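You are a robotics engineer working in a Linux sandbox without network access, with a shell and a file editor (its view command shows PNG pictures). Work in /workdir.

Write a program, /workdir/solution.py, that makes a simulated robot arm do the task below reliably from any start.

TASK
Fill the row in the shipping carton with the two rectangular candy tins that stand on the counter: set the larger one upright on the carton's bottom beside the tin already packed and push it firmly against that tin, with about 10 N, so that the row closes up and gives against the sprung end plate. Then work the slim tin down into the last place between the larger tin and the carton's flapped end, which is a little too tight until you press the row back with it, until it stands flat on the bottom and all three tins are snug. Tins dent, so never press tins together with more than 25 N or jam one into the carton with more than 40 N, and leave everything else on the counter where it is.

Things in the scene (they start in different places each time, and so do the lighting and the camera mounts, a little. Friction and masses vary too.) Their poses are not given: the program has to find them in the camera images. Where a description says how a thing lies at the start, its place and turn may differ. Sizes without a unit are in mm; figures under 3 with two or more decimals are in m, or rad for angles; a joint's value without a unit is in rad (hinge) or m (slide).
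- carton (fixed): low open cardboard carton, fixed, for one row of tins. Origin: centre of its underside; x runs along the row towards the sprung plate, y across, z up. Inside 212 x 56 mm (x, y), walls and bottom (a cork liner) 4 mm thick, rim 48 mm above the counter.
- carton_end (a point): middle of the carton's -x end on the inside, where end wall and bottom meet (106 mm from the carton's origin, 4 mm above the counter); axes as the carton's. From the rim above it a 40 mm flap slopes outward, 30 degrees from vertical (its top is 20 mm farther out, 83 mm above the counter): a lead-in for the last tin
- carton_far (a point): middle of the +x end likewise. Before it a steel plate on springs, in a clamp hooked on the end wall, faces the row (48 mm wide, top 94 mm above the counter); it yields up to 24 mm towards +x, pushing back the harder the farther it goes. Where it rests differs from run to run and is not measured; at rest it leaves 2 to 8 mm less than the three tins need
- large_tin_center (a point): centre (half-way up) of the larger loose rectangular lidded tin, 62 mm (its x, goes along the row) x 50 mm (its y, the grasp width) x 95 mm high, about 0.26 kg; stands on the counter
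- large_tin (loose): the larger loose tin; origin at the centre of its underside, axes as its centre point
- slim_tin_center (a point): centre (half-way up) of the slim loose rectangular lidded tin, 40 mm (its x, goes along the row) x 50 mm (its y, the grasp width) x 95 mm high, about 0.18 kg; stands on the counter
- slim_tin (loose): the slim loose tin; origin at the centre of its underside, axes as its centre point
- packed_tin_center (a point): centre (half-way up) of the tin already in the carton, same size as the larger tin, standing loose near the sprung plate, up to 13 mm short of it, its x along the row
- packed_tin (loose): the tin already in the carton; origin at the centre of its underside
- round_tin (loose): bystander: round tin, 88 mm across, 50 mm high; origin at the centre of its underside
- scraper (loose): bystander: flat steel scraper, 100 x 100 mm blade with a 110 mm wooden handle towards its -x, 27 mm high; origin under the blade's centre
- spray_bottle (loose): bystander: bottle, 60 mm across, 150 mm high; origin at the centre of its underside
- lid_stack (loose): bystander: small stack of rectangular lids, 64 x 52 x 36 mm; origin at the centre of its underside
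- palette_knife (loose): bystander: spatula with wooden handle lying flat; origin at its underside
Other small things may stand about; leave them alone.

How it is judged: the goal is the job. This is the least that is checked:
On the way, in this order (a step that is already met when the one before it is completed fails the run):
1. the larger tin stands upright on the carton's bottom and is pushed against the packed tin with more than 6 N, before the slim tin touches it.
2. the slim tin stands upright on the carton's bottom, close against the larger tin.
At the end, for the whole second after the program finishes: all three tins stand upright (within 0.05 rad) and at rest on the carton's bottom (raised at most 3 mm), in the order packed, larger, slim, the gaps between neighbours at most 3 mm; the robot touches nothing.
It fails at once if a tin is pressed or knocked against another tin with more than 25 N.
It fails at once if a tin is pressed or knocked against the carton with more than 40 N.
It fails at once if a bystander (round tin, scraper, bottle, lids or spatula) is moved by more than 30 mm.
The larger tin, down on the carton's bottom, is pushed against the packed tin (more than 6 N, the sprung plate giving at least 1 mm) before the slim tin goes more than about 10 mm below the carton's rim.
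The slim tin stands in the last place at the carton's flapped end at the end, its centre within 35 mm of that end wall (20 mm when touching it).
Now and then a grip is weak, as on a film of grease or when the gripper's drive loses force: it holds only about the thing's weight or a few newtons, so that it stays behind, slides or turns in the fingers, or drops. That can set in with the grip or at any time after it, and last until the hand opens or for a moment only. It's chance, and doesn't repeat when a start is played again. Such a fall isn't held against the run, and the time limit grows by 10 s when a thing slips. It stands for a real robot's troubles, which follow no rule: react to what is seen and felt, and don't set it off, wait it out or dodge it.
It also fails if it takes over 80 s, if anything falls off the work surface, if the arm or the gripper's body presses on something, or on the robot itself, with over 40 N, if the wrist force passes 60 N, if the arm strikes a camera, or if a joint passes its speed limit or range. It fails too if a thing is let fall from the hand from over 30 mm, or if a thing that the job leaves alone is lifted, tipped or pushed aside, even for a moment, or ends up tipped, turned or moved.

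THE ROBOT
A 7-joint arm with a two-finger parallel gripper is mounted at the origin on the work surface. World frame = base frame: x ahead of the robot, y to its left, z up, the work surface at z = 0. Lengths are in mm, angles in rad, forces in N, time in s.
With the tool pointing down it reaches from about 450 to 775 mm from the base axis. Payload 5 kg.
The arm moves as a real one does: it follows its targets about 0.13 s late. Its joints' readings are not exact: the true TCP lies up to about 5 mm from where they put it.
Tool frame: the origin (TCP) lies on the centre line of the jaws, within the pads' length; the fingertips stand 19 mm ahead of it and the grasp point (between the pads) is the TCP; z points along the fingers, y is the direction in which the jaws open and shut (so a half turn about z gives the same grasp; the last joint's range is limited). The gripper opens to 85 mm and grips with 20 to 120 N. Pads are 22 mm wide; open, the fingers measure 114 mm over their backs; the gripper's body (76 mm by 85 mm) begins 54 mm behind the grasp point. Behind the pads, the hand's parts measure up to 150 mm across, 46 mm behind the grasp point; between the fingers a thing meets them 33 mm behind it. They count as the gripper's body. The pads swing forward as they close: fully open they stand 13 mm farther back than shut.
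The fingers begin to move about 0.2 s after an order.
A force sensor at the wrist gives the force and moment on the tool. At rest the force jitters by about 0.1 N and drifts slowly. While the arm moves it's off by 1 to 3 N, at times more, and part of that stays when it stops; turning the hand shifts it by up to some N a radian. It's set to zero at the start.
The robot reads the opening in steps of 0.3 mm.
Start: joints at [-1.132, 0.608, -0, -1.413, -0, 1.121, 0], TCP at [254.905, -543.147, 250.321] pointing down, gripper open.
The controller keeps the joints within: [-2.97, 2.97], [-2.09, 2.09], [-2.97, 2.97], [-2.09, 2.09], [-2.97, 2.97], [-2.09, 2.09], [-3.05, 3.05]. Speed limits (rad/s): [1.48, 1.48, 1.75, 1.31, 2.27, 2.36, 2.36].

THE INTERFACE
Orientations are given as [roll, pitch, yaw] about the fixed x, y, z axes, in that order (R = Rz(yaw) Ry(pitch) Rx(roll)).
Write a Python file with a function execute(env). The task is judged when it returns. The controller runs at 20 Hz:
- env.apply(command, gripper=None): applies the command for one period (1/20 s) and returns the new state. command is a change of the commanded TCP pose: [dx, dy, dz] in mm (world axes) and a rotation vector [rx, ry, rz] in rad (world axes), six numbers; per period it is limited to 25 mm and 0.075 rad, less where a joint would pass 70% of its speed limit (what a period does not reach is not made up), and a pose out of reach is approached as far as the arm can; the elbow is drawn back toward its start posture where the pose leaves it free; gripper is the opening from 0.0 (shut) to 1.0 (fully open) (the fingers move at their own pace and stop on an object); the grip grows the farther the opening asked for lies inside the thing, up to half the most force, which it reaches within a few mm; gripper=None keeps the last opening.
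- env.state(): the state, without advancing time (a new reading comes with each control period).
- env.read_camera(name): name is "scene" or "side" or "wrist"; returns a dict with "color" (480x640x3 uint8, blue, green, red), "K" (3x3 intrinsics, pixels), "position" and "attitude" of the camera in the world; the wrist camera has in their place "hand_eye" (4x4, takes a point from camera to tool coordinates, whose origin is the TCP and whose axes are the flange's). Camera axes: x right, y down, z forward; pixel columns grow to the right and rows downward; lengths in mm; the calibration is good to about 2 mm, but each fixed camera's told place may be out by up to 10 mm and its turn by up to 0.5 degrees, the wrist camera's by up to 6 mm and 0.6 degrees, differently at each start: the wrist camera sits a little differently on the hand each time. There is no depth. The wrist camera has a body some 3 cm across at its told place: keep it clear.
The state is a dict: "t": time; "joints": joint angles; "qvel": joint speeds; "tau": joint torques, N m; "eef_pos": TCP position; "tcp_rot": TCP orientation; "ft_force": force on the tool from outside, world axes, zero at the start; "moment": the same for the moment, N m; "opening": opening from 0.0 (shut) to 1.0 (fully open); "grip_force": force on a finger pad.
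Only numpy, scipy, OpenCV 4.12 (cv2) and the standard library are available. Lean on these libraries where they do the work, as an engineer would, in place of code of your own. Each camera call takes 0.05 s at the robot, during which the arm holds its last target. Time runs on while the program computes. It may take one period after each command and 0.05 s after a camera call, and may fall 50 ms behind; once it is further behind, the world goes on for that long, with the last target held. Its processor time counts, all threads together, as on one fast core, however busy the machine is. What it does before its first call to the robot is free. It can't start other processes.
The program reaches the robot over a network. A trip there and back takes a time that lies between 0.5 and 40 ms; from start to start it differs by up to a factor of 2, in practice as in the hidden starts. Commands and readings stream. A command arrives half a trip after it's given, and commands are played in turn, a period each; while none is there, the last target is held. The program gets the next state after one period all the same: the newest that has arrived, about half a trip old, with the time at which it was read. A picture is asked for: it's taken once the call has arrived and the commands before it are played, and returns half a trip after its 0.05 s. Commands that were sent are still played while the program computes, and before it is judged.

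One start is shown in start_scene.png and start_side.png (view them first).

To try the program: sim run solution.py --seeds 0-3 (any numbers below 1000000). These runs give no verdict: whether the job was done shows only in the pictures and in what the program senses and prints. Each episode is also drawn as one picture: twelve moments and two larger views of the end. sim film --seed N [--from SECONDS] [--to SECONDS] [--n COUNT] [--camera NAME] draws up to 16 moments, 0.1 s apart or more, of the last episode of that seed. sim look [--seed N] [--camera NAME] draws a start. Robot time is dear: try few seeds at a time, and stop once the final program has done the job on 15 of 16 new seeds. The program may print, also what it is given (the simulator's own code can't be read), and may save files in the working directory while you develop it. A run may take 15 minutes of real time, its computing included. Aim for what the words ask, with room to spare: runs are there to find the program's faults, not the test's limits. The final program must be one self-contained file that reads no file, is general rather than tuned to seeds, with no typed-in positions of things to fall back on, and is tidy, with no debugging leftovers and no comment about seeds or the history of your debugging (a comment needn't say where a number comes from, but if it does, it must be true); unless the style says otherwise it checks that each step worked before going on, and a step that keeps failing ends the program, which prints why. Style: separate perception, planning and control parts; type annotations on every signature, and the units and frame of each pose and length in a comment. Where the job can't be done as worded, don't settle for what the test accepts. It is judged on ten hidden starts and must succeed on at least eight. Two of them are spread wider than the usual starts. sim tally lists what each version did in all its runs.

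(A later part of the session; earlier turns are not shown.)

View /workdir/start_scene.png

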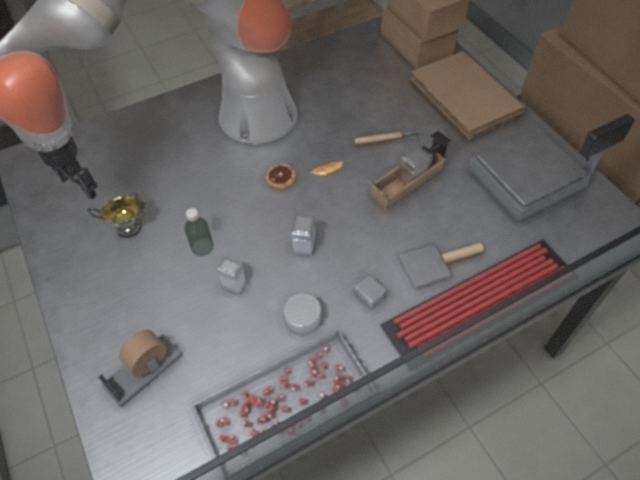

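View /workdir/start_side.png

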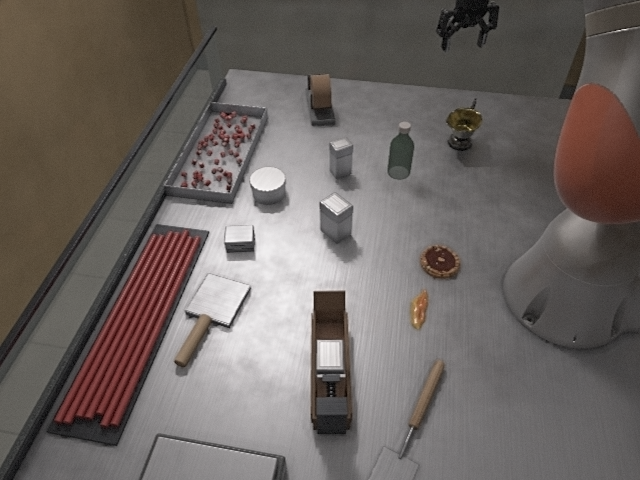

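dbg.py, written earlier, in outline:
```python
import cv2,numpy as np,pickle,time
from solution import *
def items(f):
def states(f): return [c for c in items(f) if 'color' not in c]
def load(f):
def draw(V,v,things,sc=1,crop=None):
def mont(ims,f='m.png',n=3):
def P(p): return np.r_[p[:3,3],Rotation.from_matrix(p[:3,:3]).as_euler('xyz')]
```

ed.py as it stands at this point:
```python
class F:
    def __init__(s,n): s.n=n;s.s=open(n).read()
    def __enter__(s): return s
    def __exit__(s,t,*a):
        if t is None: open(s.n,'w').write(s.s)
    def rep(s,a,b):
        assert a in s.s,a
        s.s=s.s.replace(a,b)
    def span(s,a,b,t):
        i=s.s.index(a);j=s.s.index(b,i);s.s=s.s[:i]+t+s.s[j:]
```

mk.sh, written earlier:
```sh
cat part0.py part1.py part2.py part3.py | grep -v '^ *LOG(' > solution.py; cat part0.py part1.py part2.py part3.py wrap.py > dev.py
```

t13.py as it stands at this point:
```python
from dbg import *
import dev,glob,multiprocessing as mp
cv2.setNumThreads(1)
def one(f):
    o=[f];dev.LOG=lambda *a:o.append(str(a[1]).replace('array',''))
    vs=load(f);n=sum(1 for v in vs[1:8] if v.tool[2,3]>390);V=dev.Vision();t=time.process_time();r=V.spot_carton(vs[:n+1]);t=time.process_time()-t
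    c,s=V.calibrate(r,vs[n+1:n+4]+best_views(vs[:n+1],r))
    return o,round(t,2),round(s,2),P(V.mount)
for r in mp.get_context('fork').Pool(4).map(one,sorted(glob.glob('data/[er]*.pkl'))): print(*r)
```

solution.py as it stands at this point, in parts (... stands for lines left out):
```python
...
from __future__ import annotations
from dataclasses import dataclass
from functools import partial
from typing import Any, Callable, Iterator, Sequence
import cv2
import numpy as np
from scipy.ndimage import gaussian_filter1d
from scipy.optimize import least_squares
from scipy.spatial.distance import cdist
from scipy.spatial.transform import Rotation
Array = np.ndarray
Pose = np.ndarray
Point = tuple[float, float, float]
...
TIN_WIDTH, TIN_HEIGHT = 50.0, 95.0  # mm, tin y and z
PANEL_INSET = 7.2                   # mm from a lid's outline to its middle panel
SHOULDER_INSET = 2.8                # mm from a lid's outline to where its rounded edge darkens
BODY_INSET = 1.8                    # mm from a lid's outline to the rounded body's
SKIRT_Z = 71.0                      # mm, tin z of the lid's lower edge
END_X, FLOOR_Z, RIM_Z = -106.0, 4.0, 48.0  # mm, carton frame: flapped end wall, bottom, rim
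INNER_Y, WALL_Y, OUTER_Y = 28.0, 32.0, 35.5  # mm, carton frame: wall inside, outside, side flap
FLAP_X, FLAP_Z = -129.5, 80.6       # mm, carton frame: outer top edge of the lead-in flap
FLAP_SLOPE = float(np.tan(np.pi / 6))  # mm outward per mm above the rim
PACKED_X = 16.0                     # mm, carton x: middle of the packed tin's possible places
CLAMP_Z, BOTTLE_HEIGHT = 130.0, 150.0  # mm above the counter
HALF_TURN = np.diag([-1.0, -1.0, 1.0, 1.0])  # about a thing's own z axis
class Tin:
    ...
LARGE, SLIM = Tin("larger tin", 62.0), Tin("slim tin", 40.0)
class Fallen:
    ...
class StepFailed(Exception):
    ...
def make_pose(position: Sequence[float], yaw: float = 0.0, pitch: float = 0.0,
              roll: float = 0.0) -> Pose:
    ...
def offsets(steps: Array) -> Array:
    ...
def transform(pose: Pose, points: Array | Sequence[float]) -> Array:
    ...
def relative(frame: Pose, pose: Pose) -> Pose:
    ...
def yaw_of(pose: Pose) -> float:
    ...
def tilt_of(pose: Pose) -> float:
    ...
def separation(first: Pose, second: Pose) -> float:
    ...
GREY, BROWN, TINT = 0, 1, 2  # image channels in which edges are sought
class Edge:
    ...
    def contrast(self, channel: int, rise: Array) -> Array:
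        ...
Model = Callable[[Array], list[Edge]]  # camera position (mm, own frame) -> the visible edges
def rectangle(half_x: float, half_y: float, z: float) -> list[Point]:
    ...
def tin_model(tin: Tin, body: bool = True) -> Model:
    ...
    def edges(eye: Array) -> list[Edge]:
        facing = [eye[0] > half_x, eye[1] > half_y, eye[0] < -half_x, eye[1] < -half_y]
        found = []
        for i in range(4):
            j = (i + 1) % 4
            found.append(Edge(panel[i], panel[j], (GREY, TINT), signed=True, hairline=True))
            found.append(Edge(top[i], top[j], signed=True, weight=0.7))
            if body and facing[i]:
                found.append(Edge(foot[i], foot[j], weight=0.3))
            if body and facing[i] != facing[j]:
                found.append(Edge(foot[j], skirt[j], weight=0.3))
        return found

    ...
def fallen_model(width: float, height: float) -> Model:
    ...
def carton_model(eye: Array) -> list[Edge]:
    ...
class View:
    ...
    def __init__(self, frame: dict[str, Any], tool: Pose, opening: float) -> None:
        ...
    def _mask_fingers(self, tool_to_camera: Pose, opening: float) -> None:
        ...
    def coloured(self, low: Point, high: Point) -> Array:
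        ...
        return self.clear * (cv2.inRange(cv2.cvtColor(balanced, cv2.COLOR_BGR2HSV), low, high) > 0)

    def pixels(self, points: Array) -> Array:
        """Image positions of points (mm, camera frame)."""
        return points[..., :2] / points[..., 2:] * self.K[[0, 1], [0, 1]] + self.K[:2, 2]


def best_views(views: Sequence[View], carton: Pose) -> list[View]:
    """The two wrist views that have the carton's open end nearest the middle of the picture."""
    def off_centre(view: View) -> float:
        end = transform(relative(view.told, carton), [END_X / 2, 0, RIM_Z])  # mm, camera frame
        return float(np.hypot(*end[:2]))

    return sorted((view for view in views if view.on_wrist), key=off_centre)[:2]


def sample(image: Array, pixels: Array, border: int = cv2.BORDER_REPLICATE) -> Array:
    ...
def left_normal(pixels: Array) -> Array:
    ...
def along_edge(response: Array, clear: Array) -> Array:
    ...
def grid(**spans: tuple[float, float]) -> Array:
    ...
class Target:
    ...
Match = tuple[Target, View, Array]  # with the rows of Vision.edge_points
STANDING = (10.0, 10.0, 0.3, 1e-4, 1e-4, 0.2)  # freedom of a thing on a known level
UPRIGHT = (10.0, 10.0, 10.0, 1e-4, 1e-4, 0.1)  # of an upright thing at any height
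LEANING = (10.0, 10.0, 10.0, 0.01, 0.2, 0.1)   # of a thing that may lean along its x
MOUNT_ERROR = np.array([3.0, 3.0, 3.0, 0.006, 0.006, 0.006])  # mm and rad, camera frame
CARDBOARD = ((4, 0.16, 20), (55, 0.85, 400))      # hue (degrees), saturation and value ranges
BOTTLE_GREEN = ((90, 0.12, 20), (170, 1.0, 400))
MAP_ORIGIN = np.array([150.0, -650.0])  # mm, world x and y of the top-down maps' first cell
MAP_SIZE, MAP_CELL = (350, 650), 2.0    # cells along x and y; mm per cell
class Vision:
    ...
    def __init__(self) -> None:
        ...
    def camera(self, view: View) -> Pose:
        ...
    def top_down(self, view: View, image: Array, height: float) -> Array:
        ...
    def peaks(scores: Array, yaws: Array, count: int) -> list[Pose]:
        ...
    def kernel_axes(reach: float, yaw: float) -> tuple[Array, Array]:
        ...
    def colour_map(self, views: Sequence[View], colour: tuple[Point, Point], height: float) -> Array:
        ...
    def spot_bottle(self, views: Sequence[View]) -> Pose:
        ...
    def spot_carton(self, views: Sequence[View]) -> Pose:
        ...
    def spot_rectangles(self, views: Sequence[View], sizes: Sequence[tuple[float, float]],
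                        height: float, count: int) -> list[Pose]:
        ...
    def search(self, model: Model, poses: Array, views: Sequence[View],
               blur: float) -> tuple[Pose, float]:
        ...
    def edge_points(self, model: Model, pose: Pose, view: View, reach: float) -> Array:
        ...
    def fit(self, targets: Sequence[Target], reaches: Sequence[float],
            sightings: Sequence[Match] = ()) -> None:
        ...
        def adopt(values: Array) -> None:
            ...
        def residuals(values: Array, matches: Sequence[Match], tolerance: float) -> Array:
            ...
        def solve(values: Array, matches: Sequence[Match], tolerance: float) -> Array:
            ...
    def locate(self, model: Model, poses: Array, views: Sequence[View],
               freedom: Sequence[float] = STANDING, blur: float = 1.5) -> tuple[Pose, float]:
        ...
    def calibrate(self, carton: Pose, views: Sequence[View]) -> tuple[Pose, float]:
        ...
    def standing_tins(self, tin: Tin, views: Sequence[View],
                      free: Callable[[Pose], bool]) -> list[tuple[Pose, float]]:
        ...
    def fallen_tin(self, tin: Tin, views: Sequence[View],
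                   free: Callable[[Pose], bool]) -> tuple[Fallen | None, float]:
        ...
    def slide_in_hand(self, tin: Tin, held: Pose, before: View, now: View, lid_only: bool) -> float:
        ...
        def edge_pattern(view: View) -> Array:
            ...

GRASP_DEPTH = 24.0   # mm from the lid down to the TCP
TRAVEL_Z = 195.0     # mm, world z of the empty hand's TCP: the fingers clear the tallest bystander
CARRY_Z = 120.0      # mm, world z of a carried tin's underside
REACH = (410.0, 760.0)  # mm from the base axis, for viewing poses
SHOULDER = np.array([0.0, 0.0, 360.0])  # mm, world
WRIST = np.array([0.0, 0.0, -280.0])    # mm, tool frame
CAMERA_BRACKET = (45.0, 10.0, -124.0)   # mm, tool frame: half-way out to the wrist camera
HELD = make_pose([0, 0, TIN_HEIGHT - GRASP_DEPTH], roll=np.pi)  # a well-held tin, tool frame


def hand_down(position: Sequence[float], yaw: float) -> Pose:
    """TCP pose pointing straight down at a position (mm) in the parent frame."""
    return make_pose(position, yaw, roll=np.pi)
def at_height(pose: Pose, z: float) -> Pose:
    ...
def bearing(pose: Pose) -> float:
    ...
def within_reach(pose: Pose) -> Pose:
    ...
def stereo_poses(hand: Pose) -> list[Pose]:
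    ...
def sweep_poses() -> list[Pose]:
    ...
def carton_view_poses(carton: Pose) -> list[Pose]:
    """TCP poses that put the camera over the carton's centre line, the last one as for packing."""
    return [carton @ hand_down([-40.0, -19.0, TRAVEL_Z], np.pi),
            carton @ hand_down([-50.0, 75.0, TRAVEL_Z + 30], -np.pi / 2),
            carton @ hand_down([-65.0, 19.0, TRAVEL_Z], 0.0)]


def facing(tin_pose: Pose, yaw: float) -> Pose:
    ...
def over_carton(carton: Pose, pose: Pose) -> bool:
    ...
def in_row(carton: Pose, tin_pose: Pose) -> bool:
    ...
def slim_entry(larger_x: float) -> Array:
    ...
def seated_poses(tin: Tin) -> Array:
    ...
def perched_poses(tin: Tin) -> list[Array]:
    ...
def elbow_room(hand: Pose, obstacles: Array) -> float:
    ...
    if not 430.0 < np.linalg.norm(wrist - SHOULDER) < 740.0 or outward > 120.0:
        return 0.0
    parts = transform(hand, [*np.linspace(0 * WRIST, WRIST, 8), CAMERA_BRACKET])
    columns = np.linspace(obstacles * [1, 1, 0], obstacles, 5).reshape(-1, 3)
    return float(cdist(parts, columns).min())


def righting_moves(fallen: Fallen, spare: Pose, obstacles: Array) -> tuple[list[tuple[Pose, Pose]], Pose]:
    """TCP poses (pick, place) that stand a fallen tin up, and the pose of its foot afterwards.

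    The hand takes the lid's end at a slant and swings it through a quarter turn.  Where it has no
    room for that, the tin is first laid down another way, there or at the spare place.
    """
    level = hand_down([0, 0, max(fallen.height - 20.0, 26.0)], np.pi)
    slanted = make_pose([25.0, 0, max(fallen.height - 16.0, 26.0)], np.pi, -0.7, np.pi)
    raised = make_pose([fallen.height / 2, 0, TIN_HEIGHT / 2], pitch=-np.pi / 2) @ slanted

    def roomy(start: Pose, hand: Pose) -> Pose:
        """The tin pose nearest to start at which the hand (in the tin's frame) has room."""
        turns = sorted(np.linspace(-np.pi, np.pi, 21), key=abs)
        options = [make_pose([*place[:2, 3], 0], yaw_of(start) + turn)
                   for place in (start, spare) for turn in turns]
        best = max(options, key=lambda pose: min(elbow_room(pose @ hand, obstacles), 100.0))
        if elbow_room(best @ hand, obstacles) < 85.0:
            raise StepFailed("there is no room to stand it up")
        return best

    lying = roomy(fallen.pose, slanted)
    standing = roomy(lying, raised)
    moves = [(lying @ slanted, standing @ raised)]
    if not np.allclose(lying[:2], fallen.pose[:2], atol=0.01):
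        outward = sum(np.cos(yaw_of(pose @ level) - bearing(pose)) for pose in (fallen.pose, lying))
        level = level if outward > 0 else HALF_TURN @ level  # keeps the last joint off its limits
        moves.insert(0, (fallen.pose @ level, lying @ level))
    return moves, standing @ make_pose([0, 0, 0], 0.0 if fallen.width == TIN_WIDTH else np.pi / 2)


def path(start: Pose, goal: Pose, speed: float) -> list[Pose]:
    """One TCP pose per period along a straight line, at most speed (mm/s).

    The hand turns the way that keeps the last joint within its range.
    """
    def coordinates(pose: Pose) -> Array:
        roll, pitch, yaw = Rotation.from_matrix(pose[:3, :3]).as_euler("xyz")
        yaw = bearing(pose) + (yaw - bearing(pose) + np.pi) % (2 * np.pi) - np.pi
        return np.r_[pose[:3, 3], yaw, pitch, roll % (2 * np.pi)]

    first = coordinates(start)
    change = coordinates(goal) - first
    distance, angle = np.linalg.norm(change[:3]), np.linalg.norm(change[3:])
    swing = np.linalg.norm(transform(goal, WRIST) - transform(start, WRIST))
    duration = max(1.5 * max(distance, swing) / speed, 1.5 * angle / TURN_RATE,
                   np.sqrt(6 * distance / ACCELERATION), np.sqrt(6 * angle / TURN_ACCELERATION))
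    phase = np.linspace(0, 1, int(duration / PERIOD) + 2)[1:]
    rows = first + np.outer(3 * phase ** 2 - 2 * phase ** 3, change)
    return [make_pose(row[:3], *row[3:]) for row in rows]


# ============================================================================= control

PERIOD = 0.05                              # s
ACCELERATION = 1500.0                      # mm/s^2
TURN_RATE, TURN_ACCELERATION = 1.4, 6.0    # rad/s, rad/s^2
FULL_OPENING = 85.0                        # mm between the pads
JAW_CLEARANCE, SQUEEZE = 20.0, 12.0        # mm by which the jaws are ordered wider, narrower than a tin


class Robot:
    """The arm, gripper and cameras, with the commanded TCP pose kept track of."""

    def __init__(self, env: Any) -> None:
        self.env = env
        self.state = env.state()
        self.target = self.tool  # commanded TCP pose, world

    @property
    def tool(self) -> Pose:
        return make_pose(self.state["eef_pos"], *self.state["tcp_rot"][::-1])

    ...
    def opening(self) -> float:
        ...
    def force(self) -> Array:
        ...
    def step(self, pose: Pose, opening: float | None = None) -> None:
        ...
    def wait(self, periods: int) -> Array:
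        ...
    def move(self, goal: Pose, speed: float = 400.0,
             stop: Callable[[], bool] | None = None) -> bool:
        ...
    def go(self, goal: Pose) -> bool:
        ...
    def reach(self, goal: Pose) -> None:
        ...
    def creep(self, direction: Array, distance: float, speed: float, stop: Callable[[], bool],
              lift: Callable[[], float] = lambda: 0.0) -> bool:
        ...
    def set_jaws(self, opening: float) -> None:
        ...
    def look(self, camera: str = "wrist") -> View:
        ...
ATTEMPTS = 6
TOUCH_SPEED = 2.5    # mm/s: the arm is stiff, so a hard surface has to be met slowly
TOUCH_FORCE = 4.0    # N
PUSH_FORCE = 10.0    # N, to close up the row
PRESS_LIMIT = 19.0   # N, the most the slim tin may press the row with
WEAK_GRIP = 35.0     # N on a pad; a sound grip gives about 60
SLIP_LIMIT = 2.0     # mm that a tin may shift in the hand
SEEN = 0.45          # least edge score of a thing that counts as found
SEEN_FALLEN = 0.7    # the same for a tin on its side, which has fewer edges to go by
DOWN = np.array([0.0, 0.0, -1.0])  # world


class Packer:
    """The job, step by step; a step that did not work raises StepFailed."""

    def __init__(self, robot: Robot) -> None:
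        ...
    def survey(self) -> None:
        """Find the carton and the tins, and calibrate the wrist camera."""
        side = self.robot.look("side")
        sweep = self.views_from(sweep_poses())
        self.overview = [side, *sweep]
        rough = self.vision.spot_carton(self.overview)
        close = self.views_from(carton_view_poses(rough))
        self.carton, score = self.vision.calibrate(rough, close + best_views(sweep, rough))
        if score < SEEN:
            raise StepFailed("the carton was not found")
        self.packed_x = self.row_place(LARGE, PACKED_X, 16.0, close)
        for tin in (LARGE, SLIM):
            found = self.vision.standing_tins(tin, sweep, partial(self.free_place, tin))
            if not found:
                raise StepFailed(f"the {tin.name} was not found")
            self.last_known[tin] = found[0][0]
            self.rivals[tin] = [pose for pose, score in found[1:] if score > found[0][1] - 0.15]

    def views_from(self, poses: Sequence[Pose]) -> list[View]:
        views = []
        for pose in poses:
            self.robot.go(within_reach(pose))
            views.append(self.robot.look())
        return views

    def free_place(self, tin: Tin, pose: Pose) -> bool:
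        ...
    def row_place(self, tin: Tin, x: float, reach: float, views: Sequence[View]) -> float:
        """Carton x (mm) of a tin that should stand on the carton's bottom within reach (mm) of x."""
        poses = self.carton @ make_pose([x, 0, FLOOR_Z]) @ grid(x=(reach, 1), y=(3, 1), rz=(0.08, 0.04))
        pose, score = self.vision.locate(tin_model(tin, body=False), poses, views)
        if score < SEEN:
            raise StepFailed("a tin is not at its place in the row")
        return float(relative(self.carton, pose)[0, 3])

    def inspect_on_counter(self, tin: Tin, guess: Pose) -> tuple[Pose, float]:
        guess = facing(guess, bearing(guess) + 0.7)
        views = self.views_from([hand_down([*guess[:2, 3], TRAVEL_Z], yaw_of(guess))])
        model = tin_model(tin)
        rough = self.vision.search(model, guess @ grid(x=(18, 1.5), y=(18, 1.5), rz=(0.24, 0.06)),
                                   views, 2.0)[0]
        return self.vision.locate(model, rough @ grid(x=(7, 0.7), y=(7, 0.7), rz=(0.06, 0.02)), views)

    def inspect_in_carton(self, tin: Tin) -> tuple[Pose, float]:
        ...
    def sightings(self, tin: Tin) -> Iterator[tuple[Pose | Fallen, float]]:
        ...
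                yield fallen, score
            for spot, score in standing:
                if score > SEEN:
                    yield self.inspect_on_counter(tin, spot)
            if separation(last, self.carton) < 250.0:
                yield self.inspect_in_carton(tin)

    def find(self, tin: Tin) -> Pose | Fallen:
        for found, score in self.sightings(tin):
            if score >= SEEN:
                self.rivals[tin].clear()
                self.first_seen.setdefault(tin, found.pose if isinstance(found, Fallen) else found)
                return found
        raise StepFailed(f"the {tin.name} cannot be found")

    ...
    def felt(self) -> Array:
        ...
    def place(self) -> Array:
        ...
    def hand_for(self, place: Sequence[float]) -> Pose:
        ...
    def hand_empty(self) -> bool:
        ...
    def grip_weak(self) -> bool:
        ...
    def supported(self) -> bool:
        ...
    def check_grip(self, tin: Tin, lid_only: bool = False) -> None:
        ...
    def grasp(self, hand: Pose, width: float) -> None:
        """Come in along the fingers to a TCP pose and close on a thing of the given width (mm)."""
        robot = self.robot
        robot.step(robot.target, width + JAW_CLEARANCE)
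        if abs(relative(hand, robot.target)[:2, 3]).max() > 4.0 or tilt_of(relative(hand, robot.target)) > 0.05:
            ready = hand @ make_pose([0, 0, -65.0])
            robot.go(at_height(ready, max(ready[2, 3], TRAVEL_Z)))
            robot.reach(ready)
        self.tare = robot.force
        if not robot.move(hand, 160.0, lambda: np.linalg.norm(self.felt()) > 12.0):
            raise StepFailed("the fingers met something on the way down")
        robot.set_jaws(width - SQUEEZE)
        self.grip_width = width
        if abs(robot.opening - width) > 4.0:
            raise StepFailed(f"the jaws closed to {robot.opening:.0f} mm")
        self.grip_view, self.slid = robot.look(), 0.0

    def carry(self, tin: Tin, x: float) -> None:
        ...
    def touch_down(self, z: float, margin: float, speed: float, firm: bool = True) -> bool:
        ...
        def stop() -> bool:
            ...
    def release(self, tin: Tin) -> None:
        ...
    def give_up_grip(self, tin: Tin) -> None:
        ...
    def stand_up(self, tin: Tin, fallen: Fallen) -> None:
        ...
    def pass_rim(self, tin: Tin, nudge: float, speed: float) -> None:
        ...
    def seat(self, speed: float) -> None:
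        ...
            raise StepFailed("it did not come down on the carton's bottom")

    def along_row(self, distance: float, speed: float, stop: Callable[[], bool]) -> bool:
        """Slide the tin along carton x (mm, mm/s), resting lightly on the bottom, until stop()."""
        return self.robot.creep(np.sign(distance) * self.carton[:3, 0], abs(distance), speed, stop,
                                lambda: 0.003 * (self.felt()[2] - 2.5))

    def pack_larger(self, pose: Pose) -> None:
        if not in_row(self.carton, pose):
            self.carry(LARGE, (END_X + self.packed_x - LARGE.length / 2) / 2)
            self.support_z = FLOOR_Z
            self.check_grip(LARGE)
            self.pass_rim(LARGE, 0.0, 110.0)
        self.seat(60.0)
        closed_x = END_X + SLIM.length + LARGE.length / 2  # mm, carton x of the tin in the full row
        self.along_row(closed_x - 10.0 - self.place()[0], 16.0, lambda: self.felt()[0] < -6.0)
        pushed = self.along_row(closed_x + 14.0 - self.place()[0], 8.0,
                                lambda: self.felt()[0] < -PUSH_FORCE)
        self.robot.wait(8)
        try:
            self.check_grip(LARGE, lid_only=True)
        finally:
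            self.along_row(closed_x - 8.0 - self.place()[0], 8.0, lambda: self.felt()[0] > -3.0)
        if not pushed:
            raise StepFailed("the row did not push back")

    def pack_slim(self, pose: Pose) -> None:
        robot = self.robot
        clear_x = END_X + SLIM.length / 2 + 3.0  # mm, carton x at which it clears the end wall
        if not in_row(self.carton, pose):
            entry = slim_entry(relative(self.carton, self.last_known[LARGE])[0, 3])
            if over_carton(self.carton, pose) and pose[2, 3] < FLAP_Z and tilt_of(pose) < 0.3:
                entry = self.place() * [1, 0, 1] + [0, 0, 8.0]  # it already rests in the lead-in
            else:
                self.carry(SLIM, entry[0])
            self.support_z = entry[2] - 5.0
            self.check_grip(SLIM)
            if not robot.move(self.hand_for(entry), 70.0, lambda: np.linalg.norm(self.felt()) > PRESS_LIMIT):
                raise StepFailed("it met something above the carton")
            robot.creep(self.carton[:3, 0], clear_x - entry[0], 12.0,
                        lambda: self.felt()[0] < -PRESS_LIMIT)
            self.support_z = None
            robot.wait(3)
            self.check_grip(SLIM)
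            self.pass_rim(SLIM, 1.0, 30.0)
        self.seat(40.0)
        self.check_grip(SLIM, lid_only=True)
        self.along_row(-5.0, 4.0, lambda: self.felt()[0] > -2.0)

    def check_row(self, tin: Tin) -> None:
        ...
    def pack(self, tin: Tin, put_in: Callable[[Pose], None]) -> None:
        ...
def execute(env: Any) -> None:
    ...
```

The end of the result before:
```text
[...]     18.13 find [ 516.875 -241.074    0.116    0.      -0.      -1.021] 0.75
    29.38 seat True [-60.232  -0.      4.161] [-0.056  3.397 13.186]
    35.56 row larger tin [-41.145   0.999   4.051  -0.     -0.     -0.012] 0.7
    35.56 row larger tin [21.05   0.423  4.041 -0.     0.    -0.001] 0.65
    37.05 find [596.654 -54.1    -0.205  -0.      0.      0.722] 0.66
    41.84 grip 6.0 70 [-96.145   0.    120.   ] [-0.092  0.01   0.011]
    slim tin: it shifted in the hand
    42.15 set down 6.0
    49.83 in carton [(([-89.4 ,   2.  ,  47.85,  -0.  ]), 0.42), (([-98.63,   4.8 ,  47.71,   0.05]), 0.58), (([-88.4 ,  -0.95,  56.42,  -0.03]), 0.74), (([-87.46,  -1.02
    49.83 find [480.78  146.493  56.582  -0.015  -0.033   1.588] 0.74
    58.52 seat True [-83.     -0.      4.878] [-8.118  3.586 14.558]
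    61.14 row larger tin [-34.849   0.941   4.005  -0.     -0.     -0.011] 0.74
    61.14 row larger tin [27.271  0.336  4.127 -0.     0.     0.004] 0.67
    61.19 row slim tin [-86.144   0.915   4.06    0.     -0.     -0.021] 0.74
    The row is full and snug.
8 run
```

```bash
cd /workdir; cat > t14.py <<'E'
from dbg import *
import solution as S,glob,multiprocessing as mp,itertools,dataclasses as dc
cv2.setNumThreads(1)
orig=S.tin_model;ae=S.along_edge
def model(tin,body,w,sil):
    m=orig(tin,body);hx=tin.length/2
    def e(eye):
        o=[dc.replace(x,weight=w) if x.weight==.7 else x for x in m(eye)]
        if sil:
            r=rectangle(hx-sil[0],25-sil[0],93.5);fc=[eye[0]>hx,eye[1]>25,eye[0]<-hx,eye[1]<-25]
            o+=[Edge(r[(i+1)%4],r[i],signed=sil[2],weight=sil[1]) for i in range(4) if not fc[i]]
        return o
    return e
CF=list(itertools.product((.7,1.5),(None,(.8,.7,False),(1.2,.7,False),(1.2,.7,True)),(.035,.06)))
def one(f):
    vs=load(f);n=sum(1 for v in vs[1:8] if v.tool[2,3]>390)
    if len(vs)<20: return []
    p=Packer(None);V=p.vision;r=V.spot_carton(vs[:n+1]);c=p.carton=V.calibrate(r,vs[n+1:n+4]+best_views(vs[:n+1],r))[0];C=[]
    for tin in (LARGE,SLIM):
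        g=p.last_known[tin]=V.standing_tins(tin,vs[1:n+1],partial(p.free_place,tin))[0][0]
        C+=[(tin,True,v,g) for v in vs[9:] if abs(v.tool[2,3]-195)<.5 and separation(v.tool,g)<4][:1]
    rows=[v for v in vs[n+4:] if separation(v.tool,c@make_pose([-55,19,0]))<2.5 and abs(v.tool[2,3]-195)<1]
    if rows:
        g=V.search(orig(LARGE,False),c@make_pose([-40,.5,4])@grid(x=(5,.5),y=(1,.5)),rows[:1],1.5)[0];C.append((LARGE,False,rows[0],g))
    if len(rows)>1: C.append((SLIM,False,rows[-1],c@make_pose([-86,.3,4])))
    G=grid(x=(7,.7),y=(7,.7),rz=(.015,.015));far=np.linalg.norm(G[:,:2,3],axis=1)>3;o=[]
    for tin,b,v,g in C:
        r=[]
        for w,sil,sat in CF:
            S.along_edge=lambda a,c:ae(a*.035/sat,c);m=model(tin,b,w,sil);s=V.search(m,g@G[~far],[v],1.5)[1];r.append((s,s-V.search(m,g@G[far],[v],1.5)[1]))
        o.append(r)
        if r[0][1]<.06: print(f,v.t,tin.name,np.round(r[0],2))
    S.along_edge=ae
    return o
R=np.array(sum(mp.get_context('fork').Pool(4).map(one,sorted(glob.glob('data/[er]*.pkl'))),[]));print(R.shape)
for i,c in enumerate(CF): print(c,np.sort(R[:,i,0])[:3].round(2),np.sort(R[:,i,1])[:6].round(2),R[:,i,1].mean().round(3))
a=load('data/e354161.pkl');at=lambda t:min(a,key=lambda v:abs(v.t-t)).img
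mont([cv2.resize(at(t)[130:340,180:460],(640,480),interpolation=2) for t in (17.6,34.9,69)])
E
OMP_NUM_THREADS=1 python3 t14.py
```

View /workdir/m.png

```text
data/e354161.pkl 34.9083 larger tin [0.58 0.01]
data/e343981.pkl 49.7833 slim tin [0.77 0.03]
data/e357978.pkl 32.1 larger tin [ 0.68 -0.01]
data/e360537.pkl 55.275 slim tin [0.72 0.01]
(81, 16, 2)
(0.7, None, 0.035) [0.54 0.55 0.58] [-0.01  0.01  0.01  0.03  0.08  0.08] 0.164
(0.7, None, 0.06) [0.43 0.45 0.47] [-0.01  0.01  0.04  0.04  0.06  0.06] 0.157
(0.7, (0.8, 0.7, False), 0.035) [0.54 0.55 0.58] [-0.02 -0.    0.01  0.04  0.05  0.09] 0.162
(0.7, (0.8, 0.7, False), 0.06) [0.43 0.44 0.47] [-0.02 -0.    0.04  0.04  0.05  0.07] 0.155
(0.7, (1.2, 0.7, False), 0.035) [0.54 0.55 0.58] [-0.02  0.    0.02  0.04  0.05  0.08] 0.163
(0.7, (1.2, 0.7, False), 0.06) [0.43 0.44 0.48] [-0.02  0.    0.04  0.05  0.06  0.06] 0.156
(0.7, (1.2, 0.7, True), 0.035) [0.47 0.49 0.52] [-0.06 -0.04 -0.03 -0.01  0.01  0.03] 0.132
(0.7, (1.2, 0.7, True), 0.06) [0.38 0.41 0.42] [-0.05 -0.03 -0.01  0.01  0.04  0.04] 0.129
(1.5, None, 0.035) [0.57 0.59 0.62] [-0.    0.01  0.01  0.05  0.07  0.1 ] 0.169
(1.5, None, 0.06) [0.47 0.48 0.52] [0.02 0.02 0.03 0.05 0.09 0.09] 0.163
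(1.5, (0.8, 0.7, False), 0.035) [0.57 0.57 0.61] [0.   0.   0.03 0.03 0.07 0.07] 0.166
(1.5, (0.8, 0.7, False), 0.06) [0.46 0.47 0.51] [0.01 0.03 0.03 0.03 0.07 0.09] 0.16
(1.5, (1.2, 0.7, False), 0.035) [0.57 0.58 0.62] [0.   0.01 0.03 0.04 0.07 0.08] 0.167
(1.5, (1.2, 0.7, False), 0.06) [0.46 0.47 0.52] [0.01 0.03 0.04 0.04 0.07 0.09] 0.161
(1.5, (1.2, 0.7, True), 0.035) [0.51 0.54 0.55] [-0.04 -0.03 -0.01  0.03  0.03  0.03] 0.139
(1.5, (1.2, 0.7, True), 0.06) [0.42 0.44 0.45] [-0.02  0.    0.01  0.03  0.05  0.05] 0.136
```

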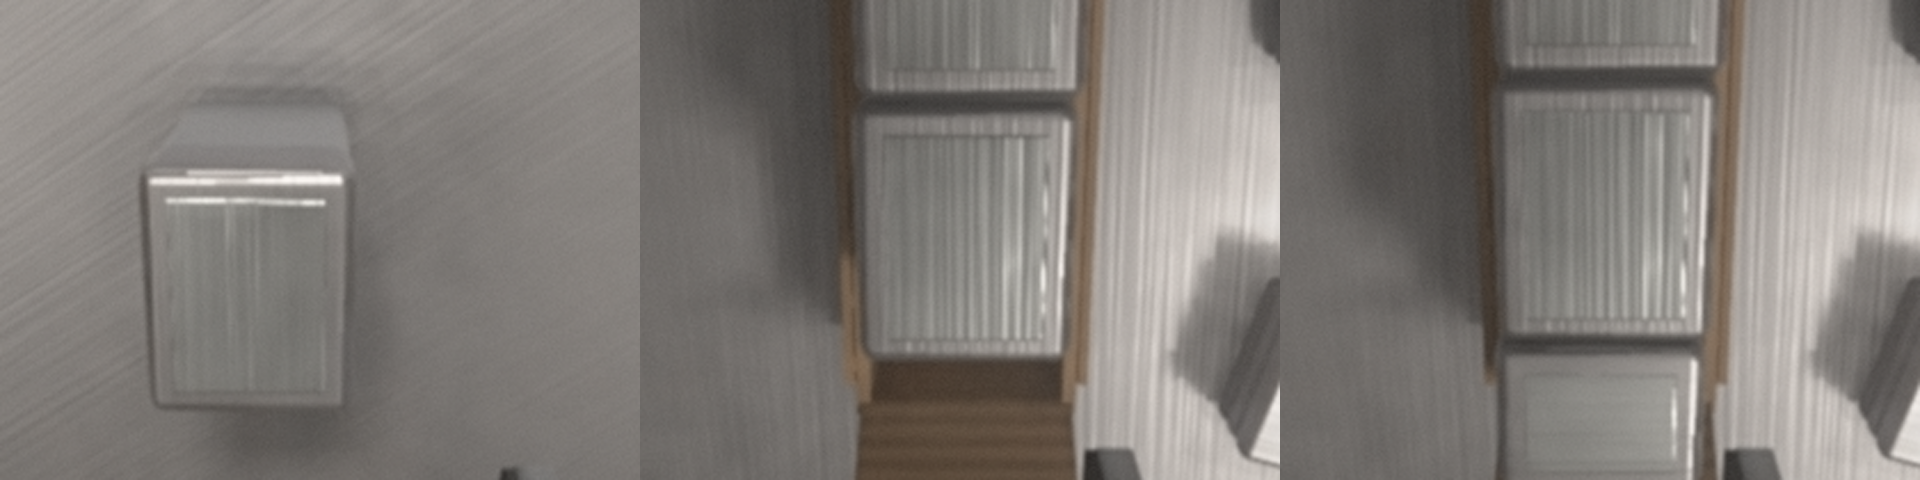

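```bash
cd /workdir; python3 - <<'E'
from ed import F
with F('part1.py') as f:
    f.rep("Edge(top[i], top[j], signed=True, weight=0.7)","Edge(top[i], top[j], signed=True, weight=1.3)")
with F('part2.py') as f:
    f.rep('"""TCP poses that put the camera over the carton\'s centre line, the last one as for packing."""','"""TCP poses, a quarter turn apart, that put the camera over the carton; the last as for packing."""')
    f.rep("# mm, tool frame: half-way out to the wrist camera","# mm, tool frame: about half-way out to the wrist camera")
    f.rep("def righting_moves(fallen: Fallen, spare: Pose, obstacles: Array) ->","def righting_moves(fallen: Fallen, spare: Pose,\n                   obstacles: Array) ->")
with F('part3.py') as f:
    f.rep('''        poses = self.carton @ make_pose([x, 0, FLOOR_Z]) @ grid(x=(reach, 1), y=(3, 1), rz=(0.08, 0.04))
''','''        steps = grid(x=(reach, 0.7), y=(2.8, 0.7), rz=(0.06, 0.03))
        poses = self.carton @ make_pose([x, 0, FLOOR_Z]) @ steps
''')
    f.rep('''        if score < SEEN:
            raise StepFailed("a tin is''','''        if score < SEEN_IN_ROW:
            raise StepFailed("a tin is''')
    f.rep("SEEN_FALLEN =","SEEN_IN_ROW = 0.41   # the same for a tin sought only at its place in the row\nSEEN_FALLEN =")
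    f.rep("        if abs(relative(hand, robot.target)[:2, 3]).max() > 4.0 or tilt_of(relative(hand, robot.target)) > 0.05:","        now = relative(hand, robot.target)\n        if abs(now[:2, 3]).max() > 4.0 or tilt_of(now) > 0.05:")
    f.rep("70.0, lambda: np.linalg.norm(self.felt()) > PRESS_LIMIT):","70.0,\n                              lambda: np.linalg.norm(self.felt()) > PRESS_LIMIT):")
    f.rep("        self.robot.wait(8)\n","        self.robot.wait(8)\n        print(f\"{LARGE.name}: pushed against the packed tin with {-self.felt()[0]:.1f} N\")\n")
    f.rep("def pack_larger(self, pose: Pose) -> None:\n",'def pack_larger(self, pose: Pose) -> None:\n        """Set the larger tin, gripped at pose (world), beside the packed one and close the row."""\n')
    f.rep("def pack_slim(self, pose: Pose) -> None:\n",'def pack_slim(self, pose: Pose) -> None:\n        """Press the row back with the slim tin, gripped at pose (world), and slide it down."""\n')
    f.rep("guess: Pose) -> tuple[Pose, float]:\n",'guess: Pose) -> tuple[Pose, float]:\n        """Pose and score of a tin standing near the guess (world), seen from just above it."""\n')
    f.rep("-> list[View]:\n        views = []",'-> list[View]:\n        """Wrist pictures from the given TCP poses (world), or as near as the arm gets."""\n        views = []')
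    f.rep("-> Pose | Fallen:\n",'-> Pose | Fallen:\n        """The tin\'s pose (world), or how it lies if it has fallen over."""\n')
    f.rep("def tool(self) -> Pose:\n",'def tool(self) -> Pose:\n        """Measured TCP pose, world."""\n') if 0 else None
with F('part2.py') as f:
    f.rep("def tool(self) -> Pose:\n",'def tool(self) -> Pose:\n        """Measured TCP pose, world."""\n')
E
sh mk.sh; grep -n "LOG\|seed" solution.py; wc -l solution.py; awk 'length>110' solution.py; sim run solution.py --seeds 100-107 | grep -v drawn
```

```text
1186 solution.py
seed 100: ran (63.1 s, 3.08 s of it while the program computed)
  peaks (forces smoothed over 0.04 s; joint_speed as a share of its limit): {'wrist_N': 22.36, 'joint_speed': 0.57}
  printed:
    larger tin: pushed against the packed tin with 10.3 N
    slim tin: it shifted in the hand
    The row is full and snug.
seed 101: ran (74.22 s, 4.08 s of it while the program computed)
  peaks (forces smoothed over 0.04 s; joint_speed as a share of its limit): {'wrist_N': 16.51, 'joint_speed': 0.6}
  printed:
    larger tin: pushed against the packed tin with 9.5 N
    larger tin: it shifted in the hand
    larger tin: the grip failed on the way down
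    larger tin: pushed against the packed tin with 10.7 N
    The row is full and snug.
seed 102: ran (54.05 s, 2.6 s of it while the program computed)
  peaks (forces smoothed over 0.04 s; joint_speed as a share of its limit): {'wrist_N': 20.04, 'joint_speed': 0.56}
  printed:
    larger tin: pushed against the packed tin with 10.9 N
    The row is full and snug.
seed 103: ran (53.99 s, 2.52 s of it while the program computed)
  peaks (forces smoothed over 0.04 s; joint_speed as a share of its limit): {'wrist_N': 18.14, 'joint_speed': 0.55}
  printed:
    larger tin: pushed against the packed tin with 11.0 N
    The row is full and snug.
seed 104: ran (56.75 s, 2.5 s of it while the program computed)
  peaks (forces smoothed over 0.04 s; joint_speed as a share of its limit): {'wrist_N': 20.83, 'joint_speed': 0.55}
  printed:
    larger tin: pushed against the packed tin with 10.6 N
    The row is full and snug.
seed 105: ran (50.12 s, 2.5 s of it while the program computed)
  peaks (forces smoothed over 0.04 s; joint_speed as a share of its limit): {'wrist_N': 14.66, 'joint_speed': 0.57}
  printed:
    larger tin: pushed against the packed tin with 10.9 N
    The row is full and snug.
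seed 106: ran (52.21 s, 2.44 s of it while the program computed)
  peaks (forces smoothed over 0.04 s; joint_speed as a share of its limit): {'wrist_N': 14.29, 'joint_speed': 0.56}
  printed:
    larger tin: pushed against the packed tin with 10.3 N
    The row is full and snug.
seed 107: ran (63.41 s, 3.11 s of it while the program computed)
  peaks (forces smoothed over 0.04 s; joint_speed as a share of its limit): {'wrist_N': 16.05, 'joint_speed': 0.57}
  printed:
    larger tin: pushed against the packed tin with 10.5 N
    slim tin: it does not pass the carton's rim
    The row is full and snug.
8 run
```

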